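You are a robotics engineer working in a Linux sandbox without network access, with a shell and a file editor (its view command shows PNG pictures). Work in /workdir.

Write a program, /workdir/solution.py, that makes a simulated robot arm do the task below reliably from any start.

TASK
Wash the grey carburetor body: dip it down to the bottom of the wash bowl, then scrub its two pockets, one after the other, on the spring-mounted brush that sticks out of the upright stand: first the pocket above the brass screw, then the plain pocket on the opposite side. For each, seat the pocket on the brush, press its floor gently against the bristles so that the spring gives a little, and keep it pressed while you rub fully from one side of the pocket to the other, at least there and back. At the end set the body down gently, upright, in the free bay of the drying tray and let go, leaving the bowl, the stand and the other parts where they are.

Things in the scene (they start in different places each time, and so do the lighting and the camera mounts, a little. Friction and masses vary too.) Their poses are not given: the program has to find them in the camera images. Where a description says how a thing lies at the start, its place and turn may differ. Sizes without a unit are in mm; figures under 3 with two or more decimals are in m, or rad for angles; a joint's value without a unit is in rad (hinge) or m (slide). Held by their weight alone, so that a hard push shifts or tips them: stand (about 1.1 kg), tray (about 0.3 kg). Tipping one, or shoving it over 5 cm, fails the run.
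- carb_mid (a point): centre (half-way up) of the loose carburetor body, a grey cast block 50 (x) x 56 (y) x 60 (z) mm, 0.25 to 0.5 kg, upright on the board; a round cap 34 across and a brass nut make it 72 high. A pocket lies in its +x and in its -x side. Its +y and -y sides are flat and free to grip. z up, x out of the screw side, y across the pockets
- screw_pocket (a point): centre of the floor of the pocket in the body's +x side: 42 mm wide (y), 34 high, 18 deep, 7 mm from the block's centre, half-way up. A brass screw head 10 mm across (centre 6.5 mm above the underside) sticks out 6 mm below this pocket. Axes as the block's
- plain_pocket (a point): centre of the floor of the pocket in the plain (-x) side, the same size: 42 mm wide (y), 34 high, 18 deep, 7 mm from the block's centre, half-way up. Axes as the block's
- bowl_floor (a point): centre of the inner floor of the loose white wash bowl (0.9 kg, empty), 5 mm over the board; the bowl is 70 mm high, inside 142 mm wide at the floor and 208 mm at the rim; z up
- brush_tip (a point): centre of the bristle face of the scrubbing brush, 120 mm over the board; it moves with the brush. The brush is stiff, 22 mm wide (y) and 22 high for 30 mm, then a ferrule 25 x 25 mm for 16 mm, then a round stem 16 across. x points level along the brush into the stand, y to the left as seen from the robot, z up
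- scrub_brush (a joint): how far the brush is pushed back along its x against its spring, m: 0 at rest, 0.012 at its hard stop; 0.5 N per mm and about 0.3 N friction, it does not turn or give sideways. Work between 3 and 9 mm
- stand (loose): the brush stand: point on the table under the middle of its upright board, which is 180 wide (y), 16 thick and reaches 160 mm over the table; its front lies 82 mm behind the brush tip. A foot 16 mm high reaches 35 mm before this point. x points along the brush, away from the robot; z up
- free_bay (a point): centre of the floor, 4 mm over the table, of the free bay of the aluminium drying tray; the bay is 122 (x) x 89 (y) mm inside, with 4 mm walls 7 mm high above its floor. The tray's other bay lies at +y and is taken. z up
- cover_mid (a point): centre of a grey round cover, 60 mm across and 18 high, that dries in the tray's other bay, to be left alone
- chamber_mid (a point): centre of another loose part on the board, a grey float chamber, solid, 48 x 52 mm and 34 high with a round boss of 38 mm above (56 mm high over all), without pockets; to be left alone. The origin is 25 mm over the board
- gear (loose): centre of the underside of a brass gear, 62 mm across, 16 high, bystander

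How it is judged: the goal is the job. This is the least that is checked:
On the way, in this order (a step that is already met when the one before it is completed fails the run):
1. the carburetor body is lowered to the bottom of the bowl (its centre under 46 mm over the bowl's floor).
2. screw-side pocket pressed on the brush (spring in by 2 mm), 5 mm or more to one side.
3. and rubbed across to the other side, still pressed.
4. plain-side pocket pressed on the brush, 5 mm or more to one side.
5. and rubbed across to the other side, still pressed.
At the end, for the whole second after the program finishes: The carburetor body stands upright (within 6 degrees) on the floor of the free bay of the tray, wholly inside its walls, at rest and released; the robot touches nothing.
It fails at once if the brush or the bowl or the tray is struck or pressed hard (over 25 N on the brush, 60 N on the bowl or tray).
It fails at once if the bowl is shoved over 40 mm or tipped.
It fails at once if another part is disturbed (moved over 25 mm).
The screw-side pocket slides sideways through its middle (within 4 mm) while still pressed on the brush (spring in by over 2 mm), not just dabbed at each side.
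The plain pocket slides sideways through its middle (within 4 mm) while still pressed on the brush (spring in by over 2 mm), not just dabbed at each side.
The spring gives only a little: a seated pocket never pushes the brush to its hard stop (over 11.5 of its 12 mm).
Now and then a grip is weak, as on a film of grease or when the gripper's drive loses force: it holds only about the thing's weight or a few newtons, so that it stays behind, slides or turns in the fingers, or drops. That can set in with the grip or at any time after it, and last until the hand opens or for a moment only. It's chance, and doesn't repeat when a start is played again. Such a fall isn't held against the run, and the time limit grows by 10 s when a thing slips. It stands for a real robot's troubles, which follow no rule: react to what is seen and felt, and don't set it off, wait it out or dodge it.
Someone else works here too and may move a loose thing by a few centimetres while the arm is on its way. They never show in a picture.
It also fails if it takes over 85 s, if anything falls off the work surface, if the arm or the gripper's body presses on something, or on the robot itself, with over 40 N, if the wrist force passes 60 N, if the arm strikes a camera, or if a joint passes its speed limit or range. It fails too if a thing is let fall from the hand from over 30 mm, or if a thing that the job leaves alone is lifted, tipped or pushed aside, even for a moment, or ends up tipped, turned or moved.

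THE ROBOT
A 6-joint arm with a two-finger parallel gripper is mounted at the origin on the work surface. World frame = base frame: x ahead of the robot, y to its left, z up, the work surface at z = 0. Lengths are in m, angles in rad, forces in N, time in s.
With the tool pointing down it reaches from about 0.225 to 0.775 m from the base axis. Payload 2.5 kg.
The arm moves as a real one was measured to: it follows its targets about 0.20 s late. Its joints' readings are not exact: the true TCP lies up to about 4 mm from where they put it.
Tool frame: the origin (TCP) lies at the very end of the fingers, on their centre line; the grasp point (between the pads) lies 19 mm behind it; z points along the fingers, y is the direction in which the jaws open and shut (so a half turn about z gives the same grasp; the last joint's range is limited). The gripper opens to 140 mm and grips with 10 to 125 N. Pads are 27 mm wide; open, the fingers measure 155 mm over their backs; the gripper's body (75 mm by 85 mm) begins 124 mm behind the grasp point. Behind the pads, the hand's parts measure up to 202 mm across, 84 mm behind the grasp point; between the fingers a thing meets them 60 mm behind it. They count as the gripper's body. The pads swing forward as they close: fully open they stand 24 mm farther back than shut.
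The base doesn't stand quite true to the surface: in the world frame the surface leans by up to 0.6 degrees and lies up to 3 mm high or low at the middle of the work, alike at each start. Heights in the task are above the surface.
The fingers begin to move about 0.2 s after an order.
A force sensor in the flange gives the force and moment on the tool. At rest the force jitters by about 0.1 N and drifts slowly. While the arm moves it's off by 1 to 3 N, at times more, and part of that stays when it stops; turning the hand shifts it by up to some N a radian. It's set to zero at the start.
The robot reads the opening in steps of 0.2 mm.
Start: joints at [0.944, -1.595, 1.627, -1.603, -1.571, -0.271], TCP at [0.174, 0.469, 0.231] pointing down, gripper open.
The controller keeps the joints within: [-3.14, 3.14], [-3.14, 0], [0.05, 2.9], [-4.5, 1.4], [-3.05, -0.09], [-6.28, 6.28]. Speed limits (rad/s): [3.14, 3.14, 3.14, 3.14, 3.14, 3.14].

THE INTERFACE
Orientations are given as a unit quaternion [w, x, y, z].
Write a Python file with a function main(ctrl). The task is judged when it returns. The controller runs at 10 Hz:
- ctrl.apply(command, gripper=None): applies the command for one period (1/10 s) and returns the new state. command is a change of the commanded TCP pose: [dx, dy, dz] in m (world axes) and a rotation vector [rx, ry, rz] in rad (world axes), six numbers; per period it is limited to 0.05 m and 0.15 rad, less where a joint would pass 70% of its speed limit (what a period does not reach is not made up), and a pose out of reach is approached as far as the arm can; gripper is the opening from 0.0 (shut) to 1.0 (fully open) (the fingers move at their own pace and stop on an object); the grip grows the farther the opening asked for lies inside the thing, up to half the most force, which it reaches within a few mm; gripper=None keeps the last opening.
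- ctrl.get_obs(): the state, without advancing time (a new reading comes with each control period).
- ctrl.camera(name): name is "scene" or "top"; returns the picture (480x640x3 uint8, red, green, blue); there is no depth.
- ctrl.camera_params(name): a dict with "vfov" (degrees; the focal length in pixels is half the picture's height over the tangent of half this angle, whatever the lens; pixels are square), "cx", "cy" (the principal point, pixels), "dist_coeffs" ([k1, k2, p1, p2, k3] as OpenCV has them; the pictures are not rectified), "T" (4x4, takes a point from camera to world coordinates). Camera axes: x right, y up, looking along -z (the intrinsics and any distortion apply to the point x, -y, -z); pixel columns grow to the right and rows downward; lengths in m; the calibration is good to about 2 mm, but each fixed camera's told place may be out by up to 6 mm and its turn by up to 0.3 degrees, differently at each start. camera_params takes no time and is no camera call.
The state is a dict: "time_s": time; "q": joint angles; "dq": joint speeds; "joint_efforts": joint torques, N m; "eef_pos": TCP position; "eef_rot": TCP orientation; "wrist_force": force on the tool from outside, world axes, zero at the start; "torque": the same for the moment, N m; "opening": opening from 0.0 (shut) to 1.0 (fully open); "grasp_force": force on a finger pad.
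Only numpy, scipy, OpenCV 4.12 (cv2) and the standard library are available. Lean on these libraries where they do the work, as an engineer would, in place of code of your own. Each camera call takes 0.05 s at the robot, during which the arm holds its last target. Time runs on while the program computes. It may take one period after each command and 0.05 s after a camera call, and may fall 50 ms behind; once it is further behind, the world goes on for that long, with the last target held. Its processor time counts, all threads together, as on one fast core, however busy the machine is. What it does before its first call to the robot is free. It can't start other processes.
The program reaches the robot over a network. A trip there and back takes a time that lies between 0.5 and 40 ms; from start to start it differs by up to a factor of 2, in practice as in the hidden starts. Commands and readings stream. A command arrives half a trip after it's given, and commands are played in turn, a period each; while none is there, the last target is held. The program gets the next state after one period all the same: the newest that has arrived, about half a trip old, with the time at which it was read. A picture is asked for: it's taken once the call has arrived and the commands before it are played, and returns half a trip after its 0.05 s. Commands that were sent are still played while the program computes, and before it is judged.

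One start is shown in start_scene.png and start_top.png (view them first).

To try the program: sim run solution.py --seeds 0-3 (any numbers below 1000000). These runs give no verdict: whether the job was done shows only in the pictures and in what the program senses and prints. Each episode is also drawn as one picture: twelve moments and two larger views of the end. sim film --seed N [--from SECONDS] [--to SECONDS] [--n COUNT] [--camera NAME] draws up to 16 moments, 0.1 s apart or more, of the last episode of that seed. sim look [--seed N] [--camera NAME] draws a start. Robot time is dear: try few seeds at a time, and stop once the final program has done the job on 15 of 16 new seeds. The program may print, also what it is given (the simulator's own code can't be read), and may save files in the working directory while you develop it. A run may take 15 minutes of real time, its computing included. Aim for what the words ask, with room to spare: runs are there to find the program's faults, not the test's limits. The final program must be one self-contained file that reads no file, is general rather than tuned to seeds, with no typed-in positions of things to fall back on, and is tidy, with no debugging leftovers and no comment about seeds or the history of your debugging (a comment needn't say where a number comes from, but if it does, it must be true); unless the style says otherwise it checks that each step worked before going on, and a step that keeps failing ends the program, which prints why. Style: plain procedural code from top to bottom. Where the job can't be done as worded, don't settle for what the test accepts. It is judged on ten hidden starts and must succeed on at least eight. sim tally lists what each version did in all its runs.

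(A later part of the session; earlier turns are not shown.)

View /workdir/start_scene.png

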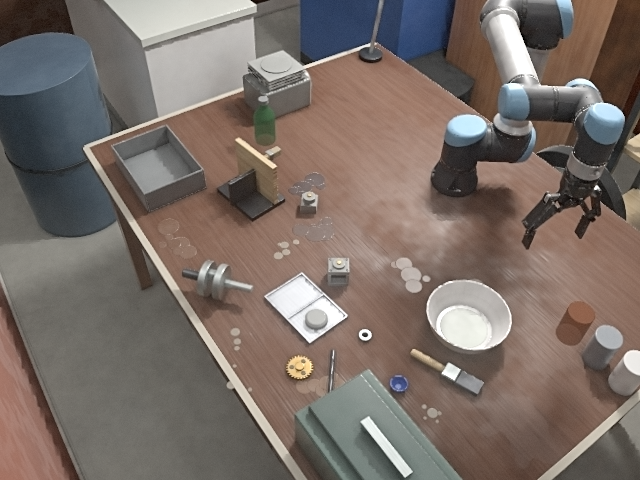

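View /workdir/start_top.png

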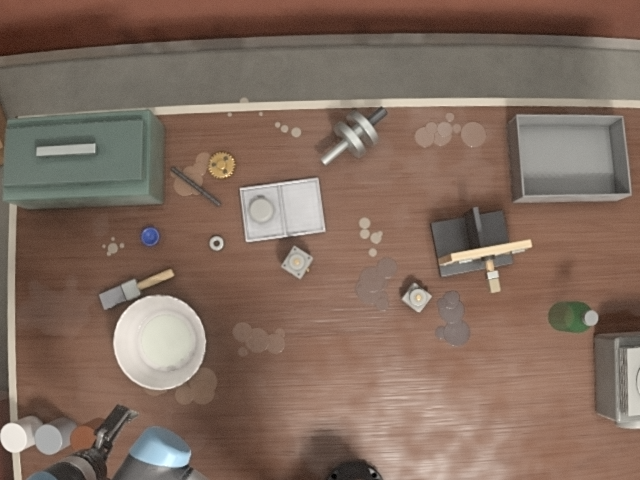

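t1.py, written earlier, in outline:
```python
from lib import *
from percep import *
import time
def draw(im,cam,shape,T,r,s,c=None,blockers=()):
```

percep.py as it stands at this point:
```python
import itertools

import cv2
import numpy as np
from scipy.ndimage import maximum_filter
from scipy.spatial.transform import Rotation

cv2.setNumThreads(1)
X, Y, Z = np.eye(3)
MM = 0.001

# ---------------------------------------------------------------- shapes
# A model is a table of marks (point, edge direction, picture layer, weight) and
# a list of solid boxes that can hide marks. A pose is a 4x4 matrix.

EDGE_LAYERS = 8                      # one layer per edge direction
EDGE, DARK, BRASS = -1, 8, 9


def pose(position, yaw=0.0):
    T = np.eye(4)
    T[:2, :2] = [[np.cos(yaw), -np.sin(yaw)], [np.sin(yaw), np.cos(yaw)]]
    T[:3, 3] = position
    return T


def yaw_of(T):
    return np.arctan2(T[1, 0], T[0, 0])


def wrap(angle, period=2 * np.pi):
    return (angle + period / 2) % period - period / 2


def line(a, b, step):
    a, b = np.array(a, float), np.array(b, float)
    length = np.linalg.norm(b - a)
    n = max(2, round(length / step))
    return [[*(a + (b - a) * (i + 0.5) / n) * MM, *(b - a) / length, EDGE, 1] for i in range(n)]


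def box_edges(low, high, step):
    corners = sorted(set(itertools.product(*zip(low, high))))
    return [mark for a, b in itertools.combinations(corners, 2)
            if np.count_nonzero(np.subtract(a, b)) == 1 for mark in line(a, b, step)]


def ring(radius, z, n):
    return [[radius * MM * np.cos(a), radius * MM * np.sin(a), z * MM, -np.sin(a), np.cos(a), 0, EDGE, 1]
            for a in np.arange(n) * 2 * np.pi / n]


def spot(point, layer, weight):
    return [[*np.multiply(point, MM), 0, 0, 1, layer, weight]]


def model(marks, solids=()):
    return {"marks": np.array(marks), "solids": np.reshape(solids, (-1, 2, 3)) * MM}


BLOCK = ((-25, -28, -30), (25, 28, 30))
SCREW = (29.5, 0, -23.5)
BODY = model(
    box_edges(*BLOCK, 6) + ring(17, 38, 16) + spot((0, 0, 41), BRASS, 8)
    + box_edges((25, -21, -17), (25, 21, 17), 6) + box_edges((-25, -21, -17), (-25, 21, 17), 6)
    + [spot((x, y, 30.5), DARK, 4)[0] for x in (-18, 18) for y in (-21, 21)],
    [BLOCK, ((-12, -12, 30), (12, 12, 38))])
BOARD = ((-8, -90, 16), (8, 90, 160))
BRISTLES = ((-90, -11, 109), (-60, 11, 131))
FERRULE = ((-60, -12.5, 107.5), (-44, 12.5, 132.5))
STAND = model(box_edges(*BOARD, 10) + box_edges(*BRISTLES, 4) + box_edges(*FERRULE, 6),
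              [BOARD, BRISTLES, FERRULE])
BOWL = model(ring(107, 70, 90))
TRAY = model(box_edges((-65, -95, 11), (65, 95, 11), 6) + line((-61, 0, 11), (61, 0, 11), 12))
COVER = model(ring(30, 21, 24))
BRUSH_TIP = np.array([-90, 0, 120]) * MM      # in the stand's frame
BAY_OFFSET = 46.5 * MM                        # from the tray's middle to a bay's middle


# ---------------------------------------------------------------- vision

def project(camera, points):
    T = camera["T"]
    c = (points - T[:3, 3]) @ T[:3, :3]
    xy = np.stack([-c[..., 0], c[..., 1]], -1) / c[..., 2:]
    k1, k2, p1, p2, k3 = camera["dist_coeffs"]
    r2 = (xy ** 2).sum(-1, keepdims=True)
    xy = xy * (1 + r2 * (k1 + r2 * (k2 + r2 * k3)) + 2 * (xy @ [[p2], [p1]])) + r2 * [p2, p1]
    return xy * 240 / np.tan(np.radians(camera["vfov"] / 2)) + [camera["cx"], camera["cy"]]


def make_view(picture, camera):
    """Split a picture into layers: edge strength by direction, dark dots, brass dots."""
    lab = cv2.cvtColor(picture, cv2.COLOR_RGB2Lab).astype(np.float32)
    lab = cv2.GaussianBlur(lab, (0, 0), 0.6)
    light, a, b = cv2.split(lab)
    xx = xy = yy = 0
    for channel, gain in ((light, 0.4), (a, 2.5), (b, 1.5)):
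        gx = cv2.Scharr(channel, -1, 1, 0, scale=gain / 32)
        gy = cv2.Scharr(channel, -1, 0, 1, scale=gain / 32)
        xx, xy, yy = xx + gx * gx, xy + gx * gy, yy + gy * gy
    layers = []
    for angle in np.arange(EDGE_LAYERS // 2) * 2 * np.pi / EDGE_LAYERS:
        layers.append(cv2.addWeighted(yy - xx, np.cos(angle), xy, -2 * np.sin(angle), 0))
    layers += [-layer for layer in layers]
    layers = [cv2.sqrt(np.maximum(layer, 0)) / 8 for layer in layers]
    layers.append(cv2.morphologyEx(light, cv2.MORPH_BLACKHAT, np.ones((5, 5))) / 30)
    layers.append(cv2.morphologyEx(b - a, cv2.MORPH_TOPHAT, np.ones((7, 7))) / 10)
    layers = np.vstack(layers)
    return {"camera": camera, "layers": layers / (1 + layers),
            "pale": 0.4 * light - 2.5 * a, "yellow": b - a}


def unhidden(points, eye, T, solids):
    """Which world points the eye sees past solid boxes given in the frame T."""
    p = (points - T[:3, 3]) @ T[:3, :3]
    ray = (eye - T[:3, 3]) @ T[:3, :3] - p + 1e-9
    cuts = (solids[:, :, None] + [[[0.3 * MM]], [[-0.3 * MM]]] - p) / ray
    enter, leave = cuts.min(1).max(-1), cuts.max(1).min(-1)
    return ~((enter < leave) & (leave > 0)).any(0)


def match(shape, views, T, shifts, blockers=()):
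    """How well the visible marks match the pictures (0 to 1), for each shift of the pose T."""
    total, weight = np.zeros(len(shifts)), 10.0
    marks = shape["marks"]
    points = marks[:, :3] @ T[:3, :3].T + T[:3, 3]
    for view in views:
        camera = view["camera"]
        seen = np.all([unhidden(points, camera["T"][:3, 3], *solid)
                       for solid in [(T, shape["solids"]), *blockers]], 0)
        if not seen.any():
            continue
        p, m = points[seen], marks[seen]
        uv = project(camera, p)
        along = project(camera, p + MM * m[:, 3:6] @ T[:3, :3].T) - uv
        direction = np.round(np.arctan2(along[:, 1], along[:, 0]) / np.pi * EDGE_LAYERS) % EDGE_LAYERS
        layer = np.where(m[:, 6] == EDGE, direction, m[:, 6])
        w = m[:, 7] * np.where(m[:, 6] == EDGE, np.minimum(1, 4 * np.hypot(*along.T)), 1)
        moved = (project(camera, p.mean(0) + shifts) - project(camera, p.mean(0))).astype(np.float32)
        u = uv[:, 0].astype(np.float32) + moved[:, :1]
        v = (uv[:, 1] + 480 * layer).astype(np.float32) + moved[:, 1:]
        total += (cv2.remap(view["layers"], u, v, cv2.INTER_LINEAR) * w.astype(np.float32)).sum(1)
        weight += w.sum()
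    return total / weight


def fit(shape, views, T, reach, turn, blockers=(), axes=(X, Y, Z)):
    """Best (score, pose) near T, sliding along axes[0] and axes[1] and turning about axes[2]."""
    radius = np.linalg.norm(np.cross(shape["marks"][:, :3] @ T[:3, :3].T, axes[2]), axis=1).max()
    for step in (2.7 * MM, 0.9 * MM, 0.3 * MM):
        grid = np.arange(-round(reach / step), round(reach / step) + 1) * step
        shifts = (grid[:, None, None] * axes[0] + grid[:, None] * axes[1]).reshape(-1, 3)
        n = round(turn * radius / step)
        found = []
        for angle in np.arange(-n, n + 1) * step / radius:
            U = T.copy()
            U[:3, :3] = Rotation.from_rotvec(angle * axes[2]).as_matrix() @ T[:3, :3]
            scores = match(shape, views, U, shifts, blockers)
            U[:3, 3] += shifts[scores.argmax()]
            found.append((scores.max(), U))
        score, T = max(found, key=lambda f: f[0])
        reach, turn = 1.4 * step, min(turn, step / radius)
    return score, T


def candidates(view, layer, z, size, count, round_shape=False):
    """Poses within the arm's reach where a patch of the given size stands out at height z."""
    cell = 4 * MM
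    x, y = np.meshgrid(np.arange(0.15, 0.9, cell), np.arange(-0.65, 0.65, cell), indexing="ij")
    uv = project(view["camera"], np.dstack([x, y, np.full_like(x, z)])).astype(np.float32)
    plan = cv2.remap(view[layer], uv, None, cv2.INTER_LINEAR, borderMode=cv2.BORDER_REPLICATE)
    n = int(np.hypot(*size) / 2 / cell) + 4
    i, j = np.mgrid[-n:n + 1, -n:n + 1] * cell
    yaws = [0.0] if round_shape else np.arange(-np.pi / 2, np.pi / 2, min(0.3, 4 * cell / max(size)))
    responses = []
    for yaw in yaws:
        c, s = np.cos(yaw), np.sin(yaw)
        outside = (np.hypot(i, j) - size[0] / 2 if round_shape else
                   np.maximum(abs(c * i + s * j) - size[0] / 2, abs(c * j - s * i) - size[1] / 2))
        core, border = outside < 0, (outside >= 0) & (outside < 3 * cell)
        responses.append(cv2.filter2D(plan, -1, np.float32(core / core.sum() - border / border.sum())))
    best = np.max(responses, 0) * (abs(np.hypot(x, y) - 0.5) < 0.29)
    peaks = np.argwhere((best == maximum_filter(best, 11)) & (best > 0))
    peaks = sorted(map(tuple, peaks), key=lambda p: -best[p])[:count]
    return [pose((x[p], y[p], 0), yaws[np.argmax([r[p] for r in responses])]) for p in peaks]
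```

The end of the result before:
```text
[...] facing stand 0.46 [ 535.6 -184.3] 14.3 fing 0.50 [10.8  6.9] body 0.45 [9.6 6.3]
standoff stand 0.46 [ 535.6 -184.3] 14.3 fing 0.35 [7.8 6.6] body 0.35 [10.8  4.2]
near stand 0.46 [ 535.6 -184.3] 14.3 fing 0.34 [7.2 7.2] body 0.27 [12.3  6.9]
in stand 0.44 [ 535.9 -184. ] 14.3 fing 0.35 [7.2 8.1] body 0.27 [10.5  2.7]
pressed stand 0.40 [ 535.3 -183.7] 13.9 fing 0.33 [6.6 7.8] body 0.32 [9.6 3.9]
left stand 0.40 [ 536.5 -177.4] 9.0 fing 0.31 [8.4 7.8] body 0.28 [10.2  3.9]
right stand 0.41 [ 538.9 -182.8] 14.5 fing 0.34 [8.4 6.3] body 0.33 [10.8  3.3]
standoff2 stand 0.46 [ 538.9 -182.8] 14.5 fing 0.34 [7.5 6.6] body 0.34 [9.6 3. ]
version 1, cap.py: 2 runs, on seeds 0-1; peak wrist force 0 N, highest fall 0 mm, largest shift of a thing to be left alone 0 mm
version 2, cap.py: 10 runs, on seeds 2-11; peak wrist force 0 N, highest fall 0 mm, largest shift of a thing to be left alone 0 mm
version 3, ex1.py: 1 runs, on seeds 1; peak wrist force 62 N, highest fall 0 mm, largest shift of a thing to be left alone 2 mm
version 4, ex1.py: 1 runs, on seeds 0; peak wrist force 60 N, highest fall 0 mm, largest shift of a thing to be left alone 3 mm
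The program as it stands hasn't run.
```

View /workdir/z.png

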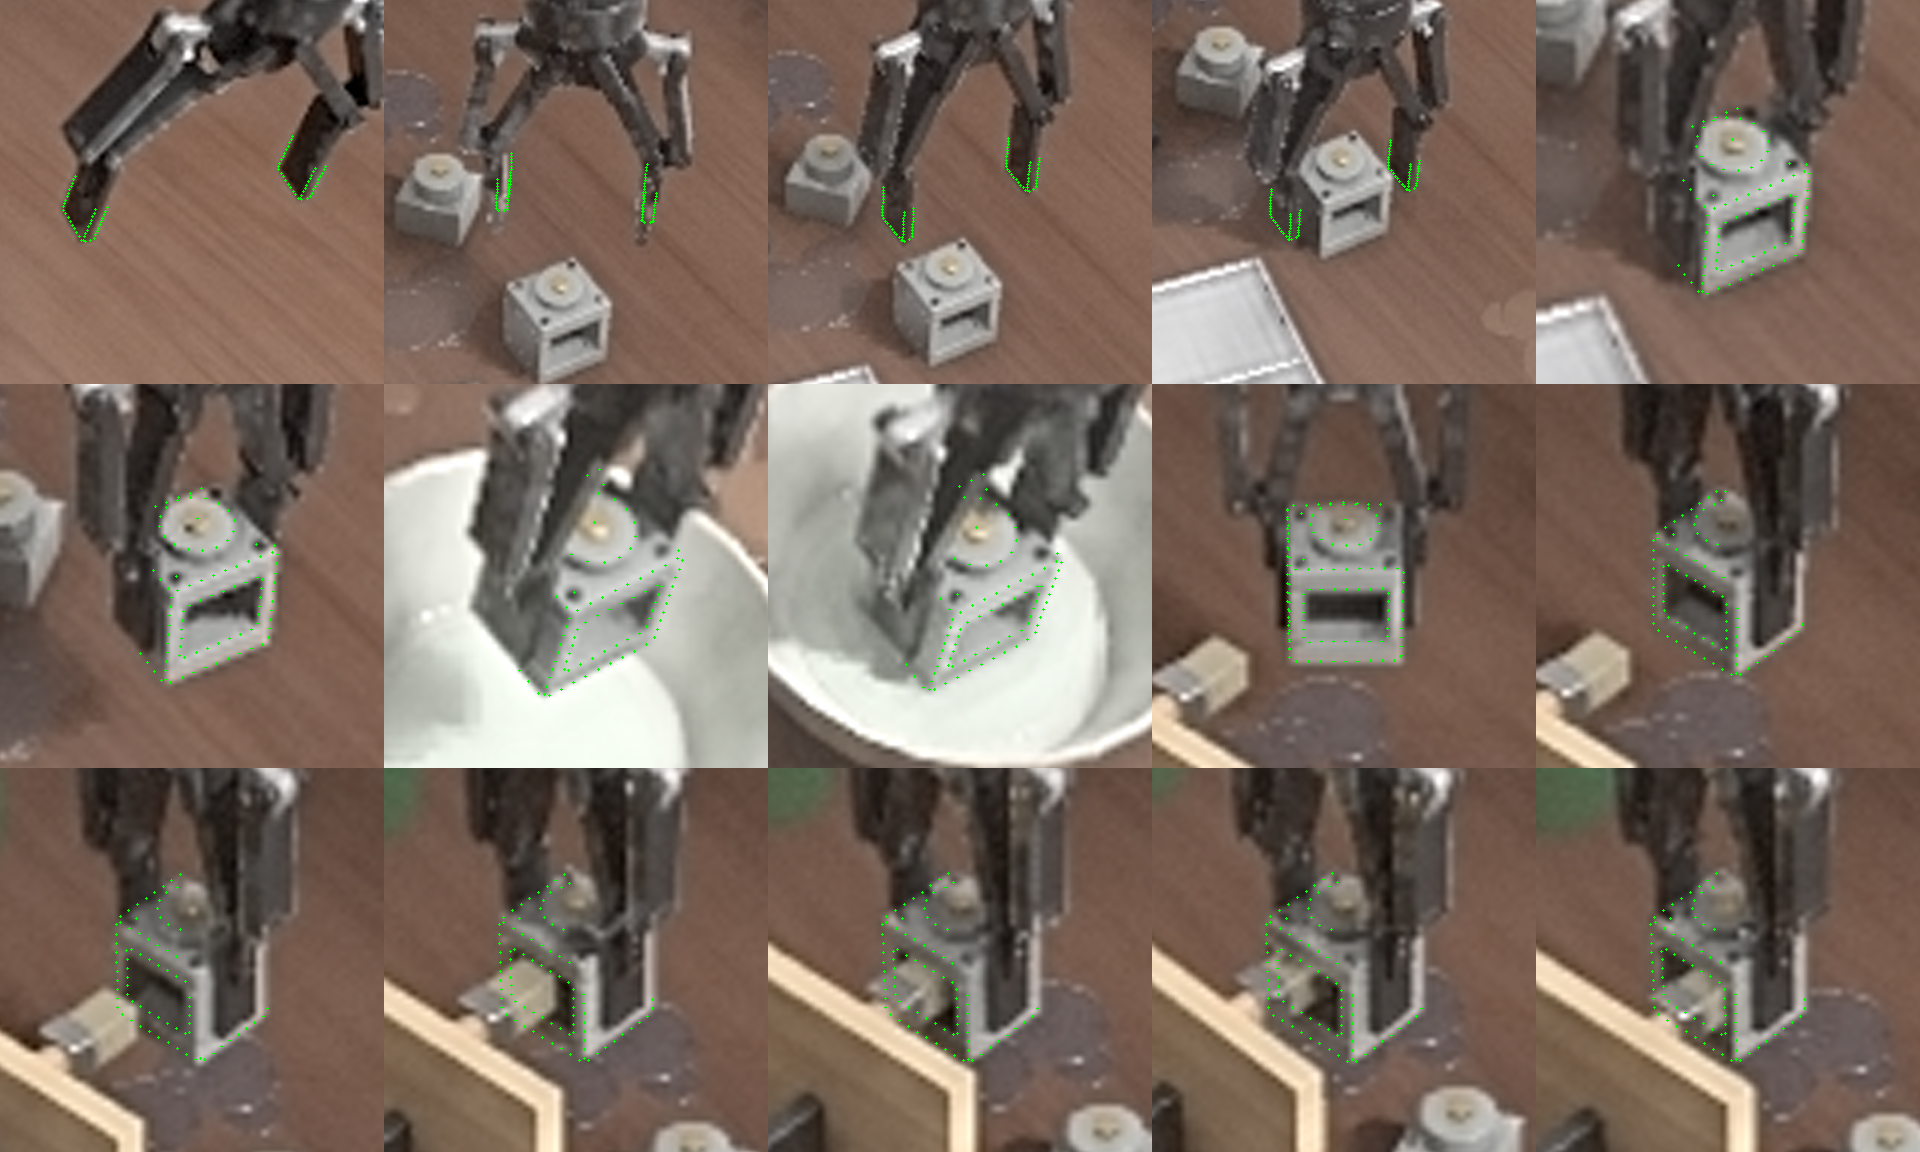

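```bash
cd /workdir; cat > t3.py <<'E'
from t1 import *
np.set_printoptions(precision=2,suppress=True,linewidth=200)
CH=((-24,-26,0),(24,26,34))
CHAMBER=model(box_edges(*CH,6)+ring(19,51,16)+spot((0,0,55),BRASS,8),[CH,((-14,-14,34),(14,14,51))])
rows=[]
for d in D:
    top=make_view(d['top'][0],d['top_p']);sc=make_view(d['scene'][0],d['scene_p'])
    tr=best([fit(TRAY,[top],T,.01,.08) for T in candidates(top,'pale',.011,(.13,.19),2)])[1]
    sc['camera']['T'][:3,3]-=(fit(TRAY,[sc],tr,.028,0)[1]-tr)[:3,3]
    C=candidates(top,'pale',.06,(.05,.056),6)
    L=sorted([fit(BODY,[top,sc],T@pose((0,0,.03),a),.008,.3) for T in C for a in(0,np.pi/2)],key=lambda f:-f[0])
    B=L[0][1]
    K=sorted([fit(CHAMBER,[top,sc],T,.008,.3) for T in C],key=lambda f:-f[0])
    print(np.array([l[0] for l in L[:4]]),np.array([(l[0],np.hypot(*(l[1]-B)[:2,3])) for l in K[:3]]).ravel(),'cover',np.array([fit(COVER,[top,sc],tr@pose((0,s*.0465,0)),.03,0)[0] for s in(1,-1)]),end=' ')
    for v in(top,sc):
        for s in(1,-1):
            P=B[:3,:3]@(np.array(SCREW)*MM*[s,1,1])+B[:3,3]
            vis=unhidden(P[None],v['camera']['T'][:3,3],B,BODY['solids'])[0]
            u,w=np.round(project(v['camera'],P)).astype(int)
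            y=v['yellow'];val=y[w-1:w+2,u-1:u+2].max()-np.median(y[w-4:w+5,u-4:u+5])
            print('%s%4.1f'%('V' if vis else '-',val),end=' ')
        print('|',end='')
    print()
E
python3 t3.py
```

```text
[0.39 0.34 0.26 0.25] [0.39 0.15 0.28 0.01 0.2  0.33] cover [0.26 0.15] - 1.0 V 0.5 |- 0.3 V 0.2 |
[0.47 0.37 0.29 0.26] [0.45 0.16 0.32 0.   0.29 0.38] cover [0.23 0.21] V 3.3 V 0.7 |- 0.1 V 0.4 |
[0.44 0.36 0.26 0.26] [0.43 0.25 0.31 0.   0.26 0.29] cover [0.27 0.2 ] V 0.9 V 3.8 |- 0.6 V 5.6 |
[0.43 0.34 0.29 0.28] [0.45 0.2  0.33 0.   0.27 0.37] cover [0.27 0.21] V 3.7 - 0.6 |V 3.8 - 0.5 |
[0.42 0.35 0.34 0.31] [0.51 0.21 0.32 0.01 0.29 0.48] cover [0.29 0.2 ] V 5.1 - 0.8 |V 4.5 - 0.7 |
[0.41 0.35 0.31 0.27] [0.41 0.17 0.31 0.   0.2  0.11] cover [0.26 0.17] V 1.6 V 0.3 |V 1.9 - 0.8 |
[0.4  0.3  0.22 0.21] [0.36 0.23 0.28 0.   0.19 0.18] cover [0.23 0.15] V 0.4 V 2.4 |V 0.0 V 3.6 |
[0.49 0.4  0.32 0.29] [0.49 0.14 0.37 0.   0.27 0.4 ] cover [0.27 0.2 ] V 4.8 V 0.4 |V 4.2 - 0.4 |
[0.38 0.31 0.3  0.27] [0.44 0.18 0.29 0.   0.2  0.3 ] cover [0.31 0.19] - 0.5 V 0.8 |V 1.6 V 0.2 |
[0.45 0.37 0.35 0.32] [0.5  0.12 0.32 0.   0.28 0.48] cover [0.27 0.2 ] - 1.2 V 5.2 |- 0.8 V 3.8 |
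[0.39 0.31 0.28 0.25] [0.4  0.27 0.27 0.2  0.25 0.  ] cover [0.25 0.19] V 3.5 V 0.5 |- 0.2 V 0.5 |
[0.44 0.35 0.28 0.27] [0.43 0.28 0.34 0.   0.23 0.22] cover [0.28 0.17] V 1.2 V 0.4 |V 3.8 - 0.3 |
```

```bash
cd /workdir; python3 - <<'E'
s=open('percep.py').read()
s=s.replace('import itertools\n','''"""Wash the carburetor body: dip it, scrub both pockets on the brush, set it in the tray.

Things are found by fitting their outlines to the camera pictures. The cameras are lined up
with the arm by looking at the fingertips. Contacts are felt with the wrist sensor.
"""
import itertools
from types import SimpleNamespace
''')
s=s.replace('BOARD = (','''CHAMBER_BLOCK = ((-24, -26, 0), (24, 26, 34))
CHAMBER = model(box_edges(*CHAMBER_BLOCK, 6) + ring(19, 51, 16) + spot((0, 0, 55), BRASS, 8),
                [CHAMBER_BLOCK, ((-14, -14, 34), (14, 14, 51))])
BOARD = (''')
s=s.replace('COVER = model(ring(30, 21, 24))','COVER = model([m for m in ring(30, 21, 48) if abs(m[3] * m[4]) > 0.3])   # arcs unlike the tray\'s walls')
open('p1.py','w').write(s)
E
cat > p2.py <<'E'


def best(fits):
    return max(fits, key=lambda f: f[0])


def require(condition, reason):
    if not condition:
        raise RuntimeError(reason)


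def look(cell, name="scene"):
    return make_view(cell.ctrl.camera(name), cell.cameras[name])


def hand_pose(cell):
    """The measured TCP with z up and x along the pads."""
    w, x, y, z = cell.obs["eef_rot"]
    return pose(cell.obs["eef_pos"], 2 * np.arctan2(y, x))


def hand_solids(cell):
    """The fingers and their links, as boxes that hide what lies behind them."""
    gap = cell.obs["opening"] * STROKE / MM / 2
    boxes = [((-14, gap, 4), (14, gap + 10, 55)), ((-18, gap - 5, 55), (18, gap + 30, 140))]
    boxes += [((low[0], -high[1], low[2]), (high[0], -low[1], high[2])) for low, high in boxes]
    return [(hand_pose(cell), np.array(boxes + [((-40, -42, 130), (40, 42, 400))]) * MM)]


def screw_evidence(views, body, blockers=()):
    """Above zero if the pictures put the brass screw on the +x side of this pose."""
    evidence = 0.0
    for view, side in itertools.product(views, (1, -1)):
        point = (body @ [side * SCREW[0] * MM, 0, SCREW[2] * MM, 1])[None, :3]
        if all(unhidden(point, view["camera"]["T"][:3, 3], *solid)[0]
               for solid in [(body, BODY["solids"]), *blockers]):
            patch = cv2.getRectSubPix(view["yellow"], (9, 9), project(view["camera"], point)[0])
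            evidence += side * (patch[3:6, 3:6].max() - np.median(patch) - 1.2)
    return evidence


def find_body(cell, top, scene):
    """Search the whole table for the body and for the float chamber, which looks much like it."""
    spots = candidates(top, "pale", 0.06, (0.050, 0.056), 5)
    score, cell.body = best(fit(BODY, [top, scene], T @ pose(0.03 * Z, turn), 8 * MM, 0.2)
                            for T in spots for turn in (0, np.pi / 2))
    require(score > 0.3, "the carburetor body is not to be seen upright")
    cell.chamber = best(fit(CHAMBER, [top, scene], T, 8 * MM, 0.2) for T in spots
                        if np.hypot(*(T - cell.body)[:2, 3]) > 0.04)[1]
    cell.screw = screw_evidence([top, scene], cell.body)
    print("DBG body", round(score, 2), cell.body[:2, 3].round(3), round(np.degrees(yaw_of(cell.body))), round(cell.screw, 1))


def survey(cell):
    """Find everything from above, and line the two cameras up with each other."""
    top, scene = look(cell, "top"), look(cell)
    bowl = best(fit(BOWL, [top], T, 12 * MM, 0) for T in candidates(top, "pale", 0.07, (0.214, 0.214), 2, True))
    tray = best(fit(TRAY, [top], T, 10 * MM, 0.08) for T in candidates(top, "pale", 0.011, (0.13, 0.19), 2))
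    stand = best(fit(STAND, [top], T @ pose(0, turn), 12 * MM, 0.08)
                 for T in candidates(top, "yellow", 0.16, (0.016, 0.18), 2) for turn in (0, np.pi))
    gaps = []
    for name, shape, (score, T) in (("bowl", BOWL, bowl), ("tray", TRAY, tray), ("stand", STAND, stand)):
        require(score > 0.3, f"the {name} is not to be seen")
        gaps.append((fit(shape, [scene], T, 30 * MM, 0)[1] - T)[:3, 3])
    half_gap = np.median(gaps, 0) / 2
    cell.cameras["top"]["T"][:3, 3] += half_gap
    cell.cameras["scene"]["T"][:3, 3] -= half_gap
    cell.bowl, cell.tray, cell.stand = (pose(half_gap) @ T for score, T in (bowl, tray, stand))
    shifts = np.mgrid[-30:31:2, -12:13:2, 0:1].reshape(3, -1).T * MM @ cell.tray[:3, :3].T
    cover = [match(COVER, [top, scene], cell.tray @ pose(side * BAY_OFFSET * Y), shifts).max() for side in (1, -1)]
    if cover[1] > cover[0]:
        cell.tray = cell.tray @ pose(0, np.pi)
    print("DBG gap", (half_gap * 2000).round(1), "cover", np.round(cover, 2))
    find_body(cell, top, scene)


def track(cell, view, name, shape, turn):
    """Find a thing again near its last place, as someone may have moved it; return how far it went."""
    before = getattr(cell, name)
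    score, T = fit(shape, [view], before, 65 * MM, turn, hand_solids(cell))
    print("DBG track", name, round(score, 2), ((T - before)[:2, 3] * 1000).round(1), round(np.degrees(wrap(yaw_of(T) - yaw_of(before))), 1))
    require(score > 0.25, f"the {name} is no longer to be seen")
    setattr(cell, name, T)
    return np.hypot(*(T - before)[:2, 3])


def align_cameras(cell, view):
    """Shift the cameras, and all they have seen, so that the fingertips appear where the arm has them."""
    hand, T = hand_pose(cell), view["camera"]["T"]
    gap = cell.obs["opening"] * STROKE / MM / 2 + 0.6
    back = PAD_SWING / MM * cell.obs["opening"] ** 2.5
    pads = [((-13.5, y, back), (13.5, y + 7.5, 60)) for y in (gap, -gap - 7.5)]
    marks = [m[:7] + [3 if m[5] == 0 else 1] for pad in pads for m in box_edges(*pad, 3) if m[2] < 0.035]
    score, seen = fit(model(marks, pads), [view], hand, 19 * MM, 0)
    shift = (hand - seen)[:3, 3]
    print("DBG align", round(score, 2), (shift * 1000).round(1))
    require(score > 0.2, "the fingertips are not to be seen")
    for T in [c["T"] for c in cell.cameras.values()] + [cell.body, cell.chamber, cell.bowl, cell.tray, cell.stand]:
        T[:3, 3] += shift


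def see_held_body(cell, view):
    """Check that the body still sits in the fingers as it was taken; return its pose in the picture."""
    expected = hand_pose(cell) @ cell.grip
    score, seen = fit(BODY, [view], expected, 14 * MM, 0.3, hand_solids(cell), (X, Y, expected[:3, 1]))
    offset = (seen - expected)[:3, 3]
    tilt = np.arccos(min(1, seen[2, 2]))
    print("DBG held", round(score, 2), (offset * 1000).round(1), round(np.degrees(tilt), 1))
    require(score > 0.25 and np.linalg.norm(offset) < 7 * MM and tilt < 0.08, "the body has slipped in the fingers")
    return seen


# ---------------------------------------------------------------- motion

STROKE = 140 * MM                    # the gripper's full opening
PAD_SWING = 24 * MM
OPEN = 78 * MM / STROKE
GRIP_HEIGHT = 14 * MM                # TCP over the body's underside
CARRY = 0.105                        # TCP height at which the held body clears the bowl and the parts
LEVER = 0.295                        # from the wrist sensor to the middle of the held body
SPRING, SPRING_FRICTION = 500.0, 0.3
PRESS = 4.7 * MM                     # how far the brush is pushed in
PLAY = 10 * MM                       # the brush's room to each side in a pocket


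def step(cell, position=None, yaw=None, gripper=None):
    """One control period towards a TCP position and yaw; notices a lost body."""
    position = cell.position if position is None else np.array(position)
    yaw = cell.yaw if yaw is None else yaw
    cell.obs = cell.ctrl.apply([*(position - cell.position), 0, 0, yaw - cell.yaw], gripper)
    cell.position, cell.yaw = position, yaw
    if cell.holding and not has_body(cell):
        cell.holding = False
        raise RuntimeError("the body has dropped out of the fingers")


def has_body(cell):
    return abs(cell.obs["opening"] * STROKE - 55 * MM) < 3.5 * MM


def wait(cell, periods):
    for _ in range(periods):
        step(cell)


def glide(start, end, periods):
    """Evenly timed points from start to end, easing in and out."""
    return [start + (end - start) * (1 - np.cos(np.pi * (i + 1) / periods)) / 2 for i in range(periods)]


def move(cell, position=None, yaw=None, speed=0.26, settle=0):
    position = cell.position if position is None else position
    turn = 0.0 if yaw is None else wrap(yaw - cell.yaw)
    if abs(cell.yaw + turn - 0.5) > 4.6:                # keeps the last joint within its range
        turn -= 2 * np.pi * np.sign(turn)
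    distance = np.linalg.norm(position - cell.position)
    periods = int(np.ceil(10 * max(distance / speed, np.sqrt(distance / 0.2), abs(turn) / 0.92, 0.1)))
    for point in glide(np.r_[cell.position, cell.yaw], np.r_[position, cell.yaw + turn], periods):
        step(cell, point[:3], point[3])
    wait(cell, settle)


def load(cell):
    """Force on the body. The level part comes from the moment, which is far steadier than the force."""
    mx, my, _ = cell.obs["torque"]
    return np.array([-my / LEVER, mx / LEVER, cell.obs["wrist_force"][2]])


def tare(cell, periods=3):
    readings = []
    for _ in range(periods):
        step(cell)
        readings.append(load(cell))
    return np.mean(readings, 0)


def creep(cell, direction, distance, speed, zero, limit):
    """Advance until something pushes back with the limit; return whether it did."""
    periods = max(1, round(10 * distance / speed))
    for i in range(periods + 2):
        step(cell, cell.position + direction * distance / periods * (i < periods))
        if (zero - load(cell)) @ direction > limit:
            return True
    return False


def touch_down(cell, height, margin=5 * MM):
    """Lower the held body until it stands; return the TCP's height there less the expected one."""
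    move(cell, np.r_[cell.position[:2], height + margin], speed=0.12, settle=2)
    landed = creep(cell, -Z, margin + 8 * MM, 0.009, tare(cell, 2), 2.5)
    touch = cell.obs["eef_pos"][2]
    step(cell, np.r_[cell.position[:2], touch + 0.2 * MM])
    print("DBG touch", landed, round((touch - height) * 1000, 1))
    require(landed, "the body found nothing to stand on")
    return touch - height


def show_yaw(cell, position):
    """The direction in which a pocket, or the gap between the fingers, shows best to the scene camera."""
    sight = cell.cameras["scene"]["T"][:3, 3] - position
    return np.arctan2(sight[1], sight[0]) - 0.52


def nearest(yaw, reference):
    """yaw or its opposite, whichever is nearer to the reference."""
    return reference + wrap(yaw - reference, np.pi)


def carry(cell, body, speed=0.26, settle=0):
    """Move so that the held body comes to the given pose."""
    hand = body @ np.linalg.inv(cell.grip)
    move(cell, hand[:3, 3], yaw_of(hand), speed, settle)


# ---------------------------------------------------------------- the job

def pick(cell):
    step(cell, gripper=OPEN)
    hover = np.r_[cell.body[:2, 3], 0.115]
    move(cell, hover, nearest(show_yaw(cell, hover), cell.yaw), settle=4)
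    view = look(cell)
    if not cell.aligned:
        align_cameras(cell, view)
        cell.aligned = True
    track(cell, view, "body", BODY, 0.75)
    for _ in range(3):
        move(cell, np.r_[cell.body[:2, 3], 0.085], nearest(yaw_of(cell.body), cell.yaw), settle=1)
        before = cell.body
        if track(cell, look(cell), "body", BODY, 0.3) < 4 * MM:
            cell.body = before
            break
    else:
        raise RuntimeError("the body keeps moving")
    zero = tare(cell, 1)
    move(cell, np.r_[cell.position[:2], 0.066])
    blocked = creep(cell, -Z, 0.016, 0.025, zero, 6) or creep(cell, -Z, 0.050 - GRIP_HEIGHT, 0.06, zero, 6)
    if blocked:
        step(cell, cell.obs["eef_pos"] + 5 * MM * Z)
        raise RuntimeError("the fingers met something on their way down")
    for gripper in (60 * MM / STROKE, None, 50 * MM / STROKE, 0.0, None, None, None):
        step(cell, gripper=gripper)
    require(has_body(cell), "the fingers did not close on the body's flat sides")
    hand = hand_pose(cell)
    cell.grip = pose((0.03 - hand[2, 3]) * Z, np.pi * (np.cos(yaw_of(cell.body) - yaw_of(hand)) < 0))
    cell.holding = True
    move(cell, np.r_[cell.position[:2], CARRY], speed=0.12)


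def dip(cell):
    hover = np.r_[cell.bowl[:2, 3], CARRY]
    move(cell, hover, nearest(show_yaw(cell, hover), cell.yaw), settle=3)
    view = look(cell)
    see_held_body(cell, view)
    track(cell, view, "bowl", BOWL, 0)
    move(cell, np.r_[cell.bowl[:2, 3], CARRY])
    touch_down(cell, 0.035 - cell.grip[2, 3])
    wait(cell, 2)
    move(cell, np.r_[cell.position[:2], CARRY], speed=0.12)


def before_brush(cell, distance, side, yaw=None):
    """The body's pose with its middle this far before the brush tip and one pocket turned to yaw."""
    position = cell.stand @ [*(BRUSH_TIP - distance * X), 1]
    return pose(position[:3], (yaw_of(cell.stand) if yaw is None else yaw) + np.pi * (side < 0))


def line_up(cell, side):
    """Show a pocket and the brush to the camera, then bring the pocket just before the brush."""
    for attempt in range(3):
        if side > 0 and cell.screw < 0:
            cell.grip, cell.screw = cell.grip @ pose(0, np.pi), -cell.screw
        carry(cell, before_brush(cell, 0.10, side, show_yaw(cell, cell.stand[:3, 3])), settle=4)
        view = look(cell)
        seen = see_held_body(cell, view)
        cell.screw += screw_evidence([view], seen, hand_solids(cell))
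        print("DBG screw", round(cell.screw, 1))
        moved = track(cell, view, "stand", STAND, 0.25)
        if moved < 15 * MM and (side < 0 or cell.screw > 0):
            break
    else:
        raise RuntimeError("the pocket and the brush could not be lined up")
    offset = (seen - hand_pose(cell) @ cell.grip)[:3, 3]
    carry(cell, pose(-offset) @ before_brush(cell, 0.065, side))
    carry(cell, pose(-offset) @ before_brush(cell, 0.031, side), settle=2)


def scrub(cell, side):
    """Seat one pocket (+1: screw side, -1: plain side) on the brush and rub it from wall to wall."""
    line_up(cell, side)
    ahead, left = cell.stand[:3, 0], cell.stand[:3, 1]
    floor = cell.position @ ahead + 24 * MM            # where the pocket's floor should meet the bristles
    zero = tare(cell)
    cell.way_out = -ahead
    require(not creep(cell, ahead, 18 * MM, 0.02, zero, 0.8), "the brush met the pocket's rim")

    # Feel for one wall, lightly: little more than 1 N on the brush swings the stand.
    start = cell.position @ left
    require(creep(cell, left, 5 * MM, 0.015, zero, 0.35) or creep(cell, left, 12 * MM, 0.005, zero, 0.35),
            "the brush is not in the pocket")
    wall = cell.obs["eef_pos"] @ left
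    step(cell, cell.position + left * (wall - 0.8 * MM - cell.position @ left))
    wait(cell, 1)
    print("DBG wall", round((wall - start) * 1000, 1))

    # Press: the spring's force tells how far the brush is in.
    require(creep(cell, ahead, 15 * MM, 0.008, zero, 1.1), "the pocket's floor did not reach the brush")
    depth = ((zero - load(cell)) @ ahead - SPRING_FRICTION) / SPRING
    contact = cell.obs["eef_pos"] @ ahead - depth
    print("DBG floor", round((contact - floor) * 1000, 1))
    step(cell, cell.position + ahead * (contact + PRESS - cell.position @ ahead))
    wait(cell, 3)

    near = cell.position
    far = near - left * (2 * PLAY - 1.6 * MM)
    forces = []
    for begin, end in [(near, far), (far, near)] * 2:
        for point in glide(begin, end, 8) + [end] * 3:
            step(cell, point)
            forces.append((zero - load(cell)) @ ahead)
            require(1.3 < forces[-1] < 4.8, "the pocket did not stay gently pressed on the brush")
    print("DBG rub", np.round([min(forces), max(forces)], 2))
    move(cell, (near + far) / 2 - 5 * MM * ahead)
    leave_brush(cell)


def leave_brush(cell):
    move(cell, cell.position + 0.08 * cell.way_out, speed=0.12)
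    cell.way_out = None


def let_go(cell):
    cell.holding = False
    for gripper in (62 * MM / STROKE, None, None, OPEN, None, None):
        step(cell, gripper=gripper)
    move(cell, np.r_[cell.position[:2], 0.115], speed=0.12)


def free_bay(cell, height):
    return cell.tray @ pose([0, -BAY_OFFSET, 0.034 + height], np.pi / 2)


def place(cell):
    """Stand the body in the free bay, with the jaws along the bay, away from the stand and the cover."""
    bay = np.linalg.inv(cell.stand) @ free_bay(cell, 0)[:, 3]
    corner = cell.stand @ [-0.17, np.copysign(max(abs(bay[1]), 0.18), bay[1]), CARRY, 1]
    move(cell, corner[:3], nearest(show_yaw(cell, corner[:3]), cell.yaw), settle=3)
    view = look(cell)
    see_held_body(cell, view)
    for _ in range(3):
        track(cell, view, "tray", TRAY, 0.25)
        bay = free_bay(cell, 0)
        move(cell, np.r_[bay[:2, 3], CARRY], nearest(yaw_of(bay), cell.yaw), settle=1)
        view = look(cell)
        if track(cell, view, "tray", TRAY, 0.25) < 4 * MM:
            break
    else:
        raise RuntimeError("the tray keeps moving")
    require(abs(touch_down(cell, 0.034 - cell.grip[2, 3])) < 5 * MM, "the body is not on the tray's floor")
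    cell.body = hand_pose(cell) @ cell.grip
    let_go(cell)
    wait(cell, 2)
    track(cell, look(cell), "body", BODY, 0.2)
    error = (np.linalg.inv(bay) @ cell.body)[:2, 3]
    print("DBG bay", (error * 1000).round(1))
    require(abs(error[0]) < 12 * MM and abs(error[1]) < 25 * MM, "the body does not stand inside the bay")


def recover(cell):
    raise SystemExit


def main(ctrl):
    obs = ctrl.get_obs()
    cell = SimpleNamespace(ctrl=ctrl, obs=obs, holding=False, aligned=False, way_out=None,
                           cameras={name: ctrl.camera_params(name) for name in ("top", "scene")})
    cell.position, cell.yaw = np.array(obs["eef_pos"]), wrap(yaw_of(hand_pose(cell)))
    survey(cell)
    for name, action, arguments in (("dip", dip, ()), ("screw pocket", scrub, (1,)),
                                    ("plain pocket", scrub, (-1,)), ("set down", place, ())):
        for attempt in range(3):
            try:
                if not cell.holding:
                    pick(cell)
                action(cell, *arguments)
                print(f"{name}: done at {cell.obs['time_s']:.1f} s")
                break
            except RuntimeError as trouble:
                print(f"{name}: {trouble} at {cell.obs['time_s']:.1f} s")
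                cell.holding = False
                wait(cell, 15); look(cell); look(cell, "top")
                return
E
cat > wrap.py <<'E'


_main = main
def main(ctrl):
    import pickle
    log, pics = [], []
    cams = {n: ctrl.camera_params(n) for n in ("top", "scene")}
    key = "%04d" % (abs(cams["top"]["T"][0, 3]) * 1e6 % 10000)
    print("DBG key", key)
    import copy; cams = copy.deepcopy(cams)
    def apply(c, g=None):
        o = ctrl.apply(c, g); log.append((list(c), g, o)); return o
    def camera(n):
        im = ctrl.camera(n); pics.append((n, log[-1][2] if log else ctrl.get_obs(), im)); return im
    try:
        _main(SimpleNamespace(apply=apply, camera=camera, get_obs=ctrl.get_obs, camera_params=ctrl.camera_params))
    finally:
        pickle.dump((log, pics, cams), open("data/run%s.pkl" % key, "wb"))
E
cat p1.py p2.py wrap.py > dev.py; sim run dev.py --seeds 0-3
```

```text
seed 0: ran (19.23 s, 0.57 s of it while the program computed)
  peaks (forces smoothed over 0.04 s; joint_speed as a share of its limit): {'wrist_N': 9.28, 'joint_speed': 0.68}
  printed:
    DBG key 4274
    DBG gap [-15.   -1.8   0. ] cover [0.24 0.09]
    DBG body 0.48 [0.423 0.031] -95 4.4
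    DBG align 0.32 [5.4 0.6 0. ]
    DBG track body 0.4 [0.3 0. ] 0.0
    DBG track body 0.43 [-0.3 -0.3] 0.0
    DBG held 0.4 [0.9 0.3 0. ] 1.2
    DBG track bowl 0.58 [0.3 0.3] 0.0
    DBG touch True 1.8
    dip: done at 13.0 s
    DBG held 0.36 [-0.3  0.9  0. ] 6.6
    screw pocket: the body has slipped in the fingers at 16.3 s
seed 1: ran (51.03 s, 0.83 s of it while the program computed)
  peaks (forces smoothed over 0.04 s; joint_speed as a share of its limit): {'wrist_N': 10.46, 'joint_speed': 0.44}
  printed:
    DBG key 6600
    DBG gap [ 9.6 -3.9  0. ] cover [0.27 0.1 ]
    DBG body 0.39 [ 0.517 -0.129] 130 -1.7
    DBG align 0.31 [  0.6 -10.8   0. ]
    DBG track body 0.39 [1.2 0.9] -2.3
    DBG track body 0.41 [-0.6  0.6] -1.4
    DBG held 0.41 [-0.9 -5.1  0. ] 1.7
    DBG track bowl 0.63 [-0.3 -1.5] 0.0
    DBG touch True 0.8
    dip: done at 14.9 s
    DBG held 0.36 [-2.4 -0.9  0. ] 3.7
    DBG screw 4.0
    DBG track stand 0.48 [0.  1.8] -0.2
    DBG wall 8.1
    DBG floor -2.2
    DBG rub [1.47 2.42]
    screw pocket: done at 28.8 s
    DBG held 0.34 [-0.3 -0.3  0. ] 3.7
    DBG screw 4.1
    DBG track stand 0.48 [0. 0.] -0.2
    DBG wall 9.1
    DBG floor -1.1
    DBG rub [1.45 2.39]
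    plain pocket: done at 43.5 s
    DBG held 0.35 [-0.6 -4.2  0. ] 4.1
    DBG track tray 0.58 [-0.9  0. ] 0.0
    DBG track tray 0.53 [0. 0.] 0.0
    DBG touch True 2.6
    DBG track body 0.33 [-1.8 -2.1] 4.1
    DBG bay [-1.9  2. ]
    set down: done at 49.7 s
seed 2: ran (49.59 s, 0.47 s of it while the program computed)
  peaks (forces smoothed over 0.04 s; joint_speed as a share of its limit): {'wrist_N': 11.03, 'joint_speed': 0.52}; upsets: ['carb was moved 19 mm at 2.5 s']
  printed:
    DBG key 7987
    DBG gap [-6.  11.1  0. ] cover [0.26 0.11]
    DBG body 0.45 [0.544 0.048] -87 -6.5
    DBG align 0.3 [-3.3 -5.7  0. ]
    DBG track body 0.42 [16.2 -9.9] -2.3
    DBG track body 0.41 [ 0.  -0.3] 0.0
    DBG held 0.38 [-1.2 -0.6  0. ] 2.5
    DBG track bowl 0.62 [ 0.6 -0.9] 0.0
    DBG touch True 0.0
    dip: done at 13.4 s
    DBG held 0.4 [-0.3  4.8  0. ] 0.4
    DBG screw 9.3
    DBG track stand 0.45 [0.  3.3] 0.2
    DBG wall 10.2
    DBG floor -0.8
    DBG rub [1.56 2.41]
    screw pocket: done at 27.3 s
    DBG held 0.41 [-0.6  4.8  0. ] 2.1
    DBG screw 10.3
    DBG track stand 0.45 [0.  0.6] -0.2
    DBG wall 9.2
    DBG floor -1.4
    DBG rub [1.59 2.45]
    plain pocket: done at 42.1 s
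    DBG held 0.37 [-0.3  2.1  0. ] 3.3
    DBG track tray 0.58 [-1.5  0. ] 0.0
    DBG track tray 0.54 [0. 0.] 0.2
    DBG touch True 2.1
    DBG track body 0.36 [-0.6  2.1] 2.3
    DBG bay [2.  0.4]
    set down: done at 48.2 s
seed 3: ran (49.88 s, 0.56 s of it while the program computed)
  peaks (forces smoothed over 0.04 s; joint_speed as a share of its limit): {'wrist_N': 10.57, 'joint_speed': 0.62}; upsets: ['carb was moved 25 mm at 2.5 s']
  printed:
    DBG key 1009
    DBG gap [1.8 4.2 0. ] cover [0.26 0.13]
    DBG body 0.43 [ 0.506 -0.127] 77 5.4
    DBG align 0.33 [-1.5  1.8  0. ]
    DBG track body 0.41 [-12.6  21. ] 0.0
    DBG track body 0.4 [0. 0.] 0.0
    DBG held 0.33 [ 0.9 -0.3  0. ] 1.2
    DBG track bowl 0.57 [1.2 0.3] 0.0
    DBG touch True 0.1
    dip: done at 13.8 s
    DBG held 0.39 [-0.3  0.   0. ] 1.2
    DBG screw 7.8
    DBG track stand 0.43 [0. 0.] -0.2
    DBG wall 10.6
    DBG floor -2.0
    DBG rub [1.68 2.4 ]
    screw pocket: done at 28.2 s
    DBG held 0.4 [-2.7 -2.1  0. ] 0.8
    DBG screw 8.6
    DBG track stand 0.43 [0.  0.3] -0.2
    DBG wall 8.1
    DBG floor -2.0
    DBG rub [1.66 2.43]
    plain pocket: done at 42.7 s
    DBG held 0.42 [-2.1 -0.9  0. ] 0.4
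    DBG track tray 0.51 [-0.3 -0.3] 0.2
    DBG track tray 0.47 [0.6 1.5] 0.0
    DBG touch True 3.4
    DBG track body 0.32 [-1.2 -1.5] 0.5
    DBG bay [-1.7  0.7]
    set down: done at 48.5 s
seed 0 drawn, picture: /workdir/pics/film_18_0.png
seed 1 drawn, picture: /workdir/pics/film_18_1.png
seed 2 drawn, picture: /workdir/pics/film_18_2.png
seed 3 drawn, picture: /workdir/pics/film_18_3.png
4 run
```

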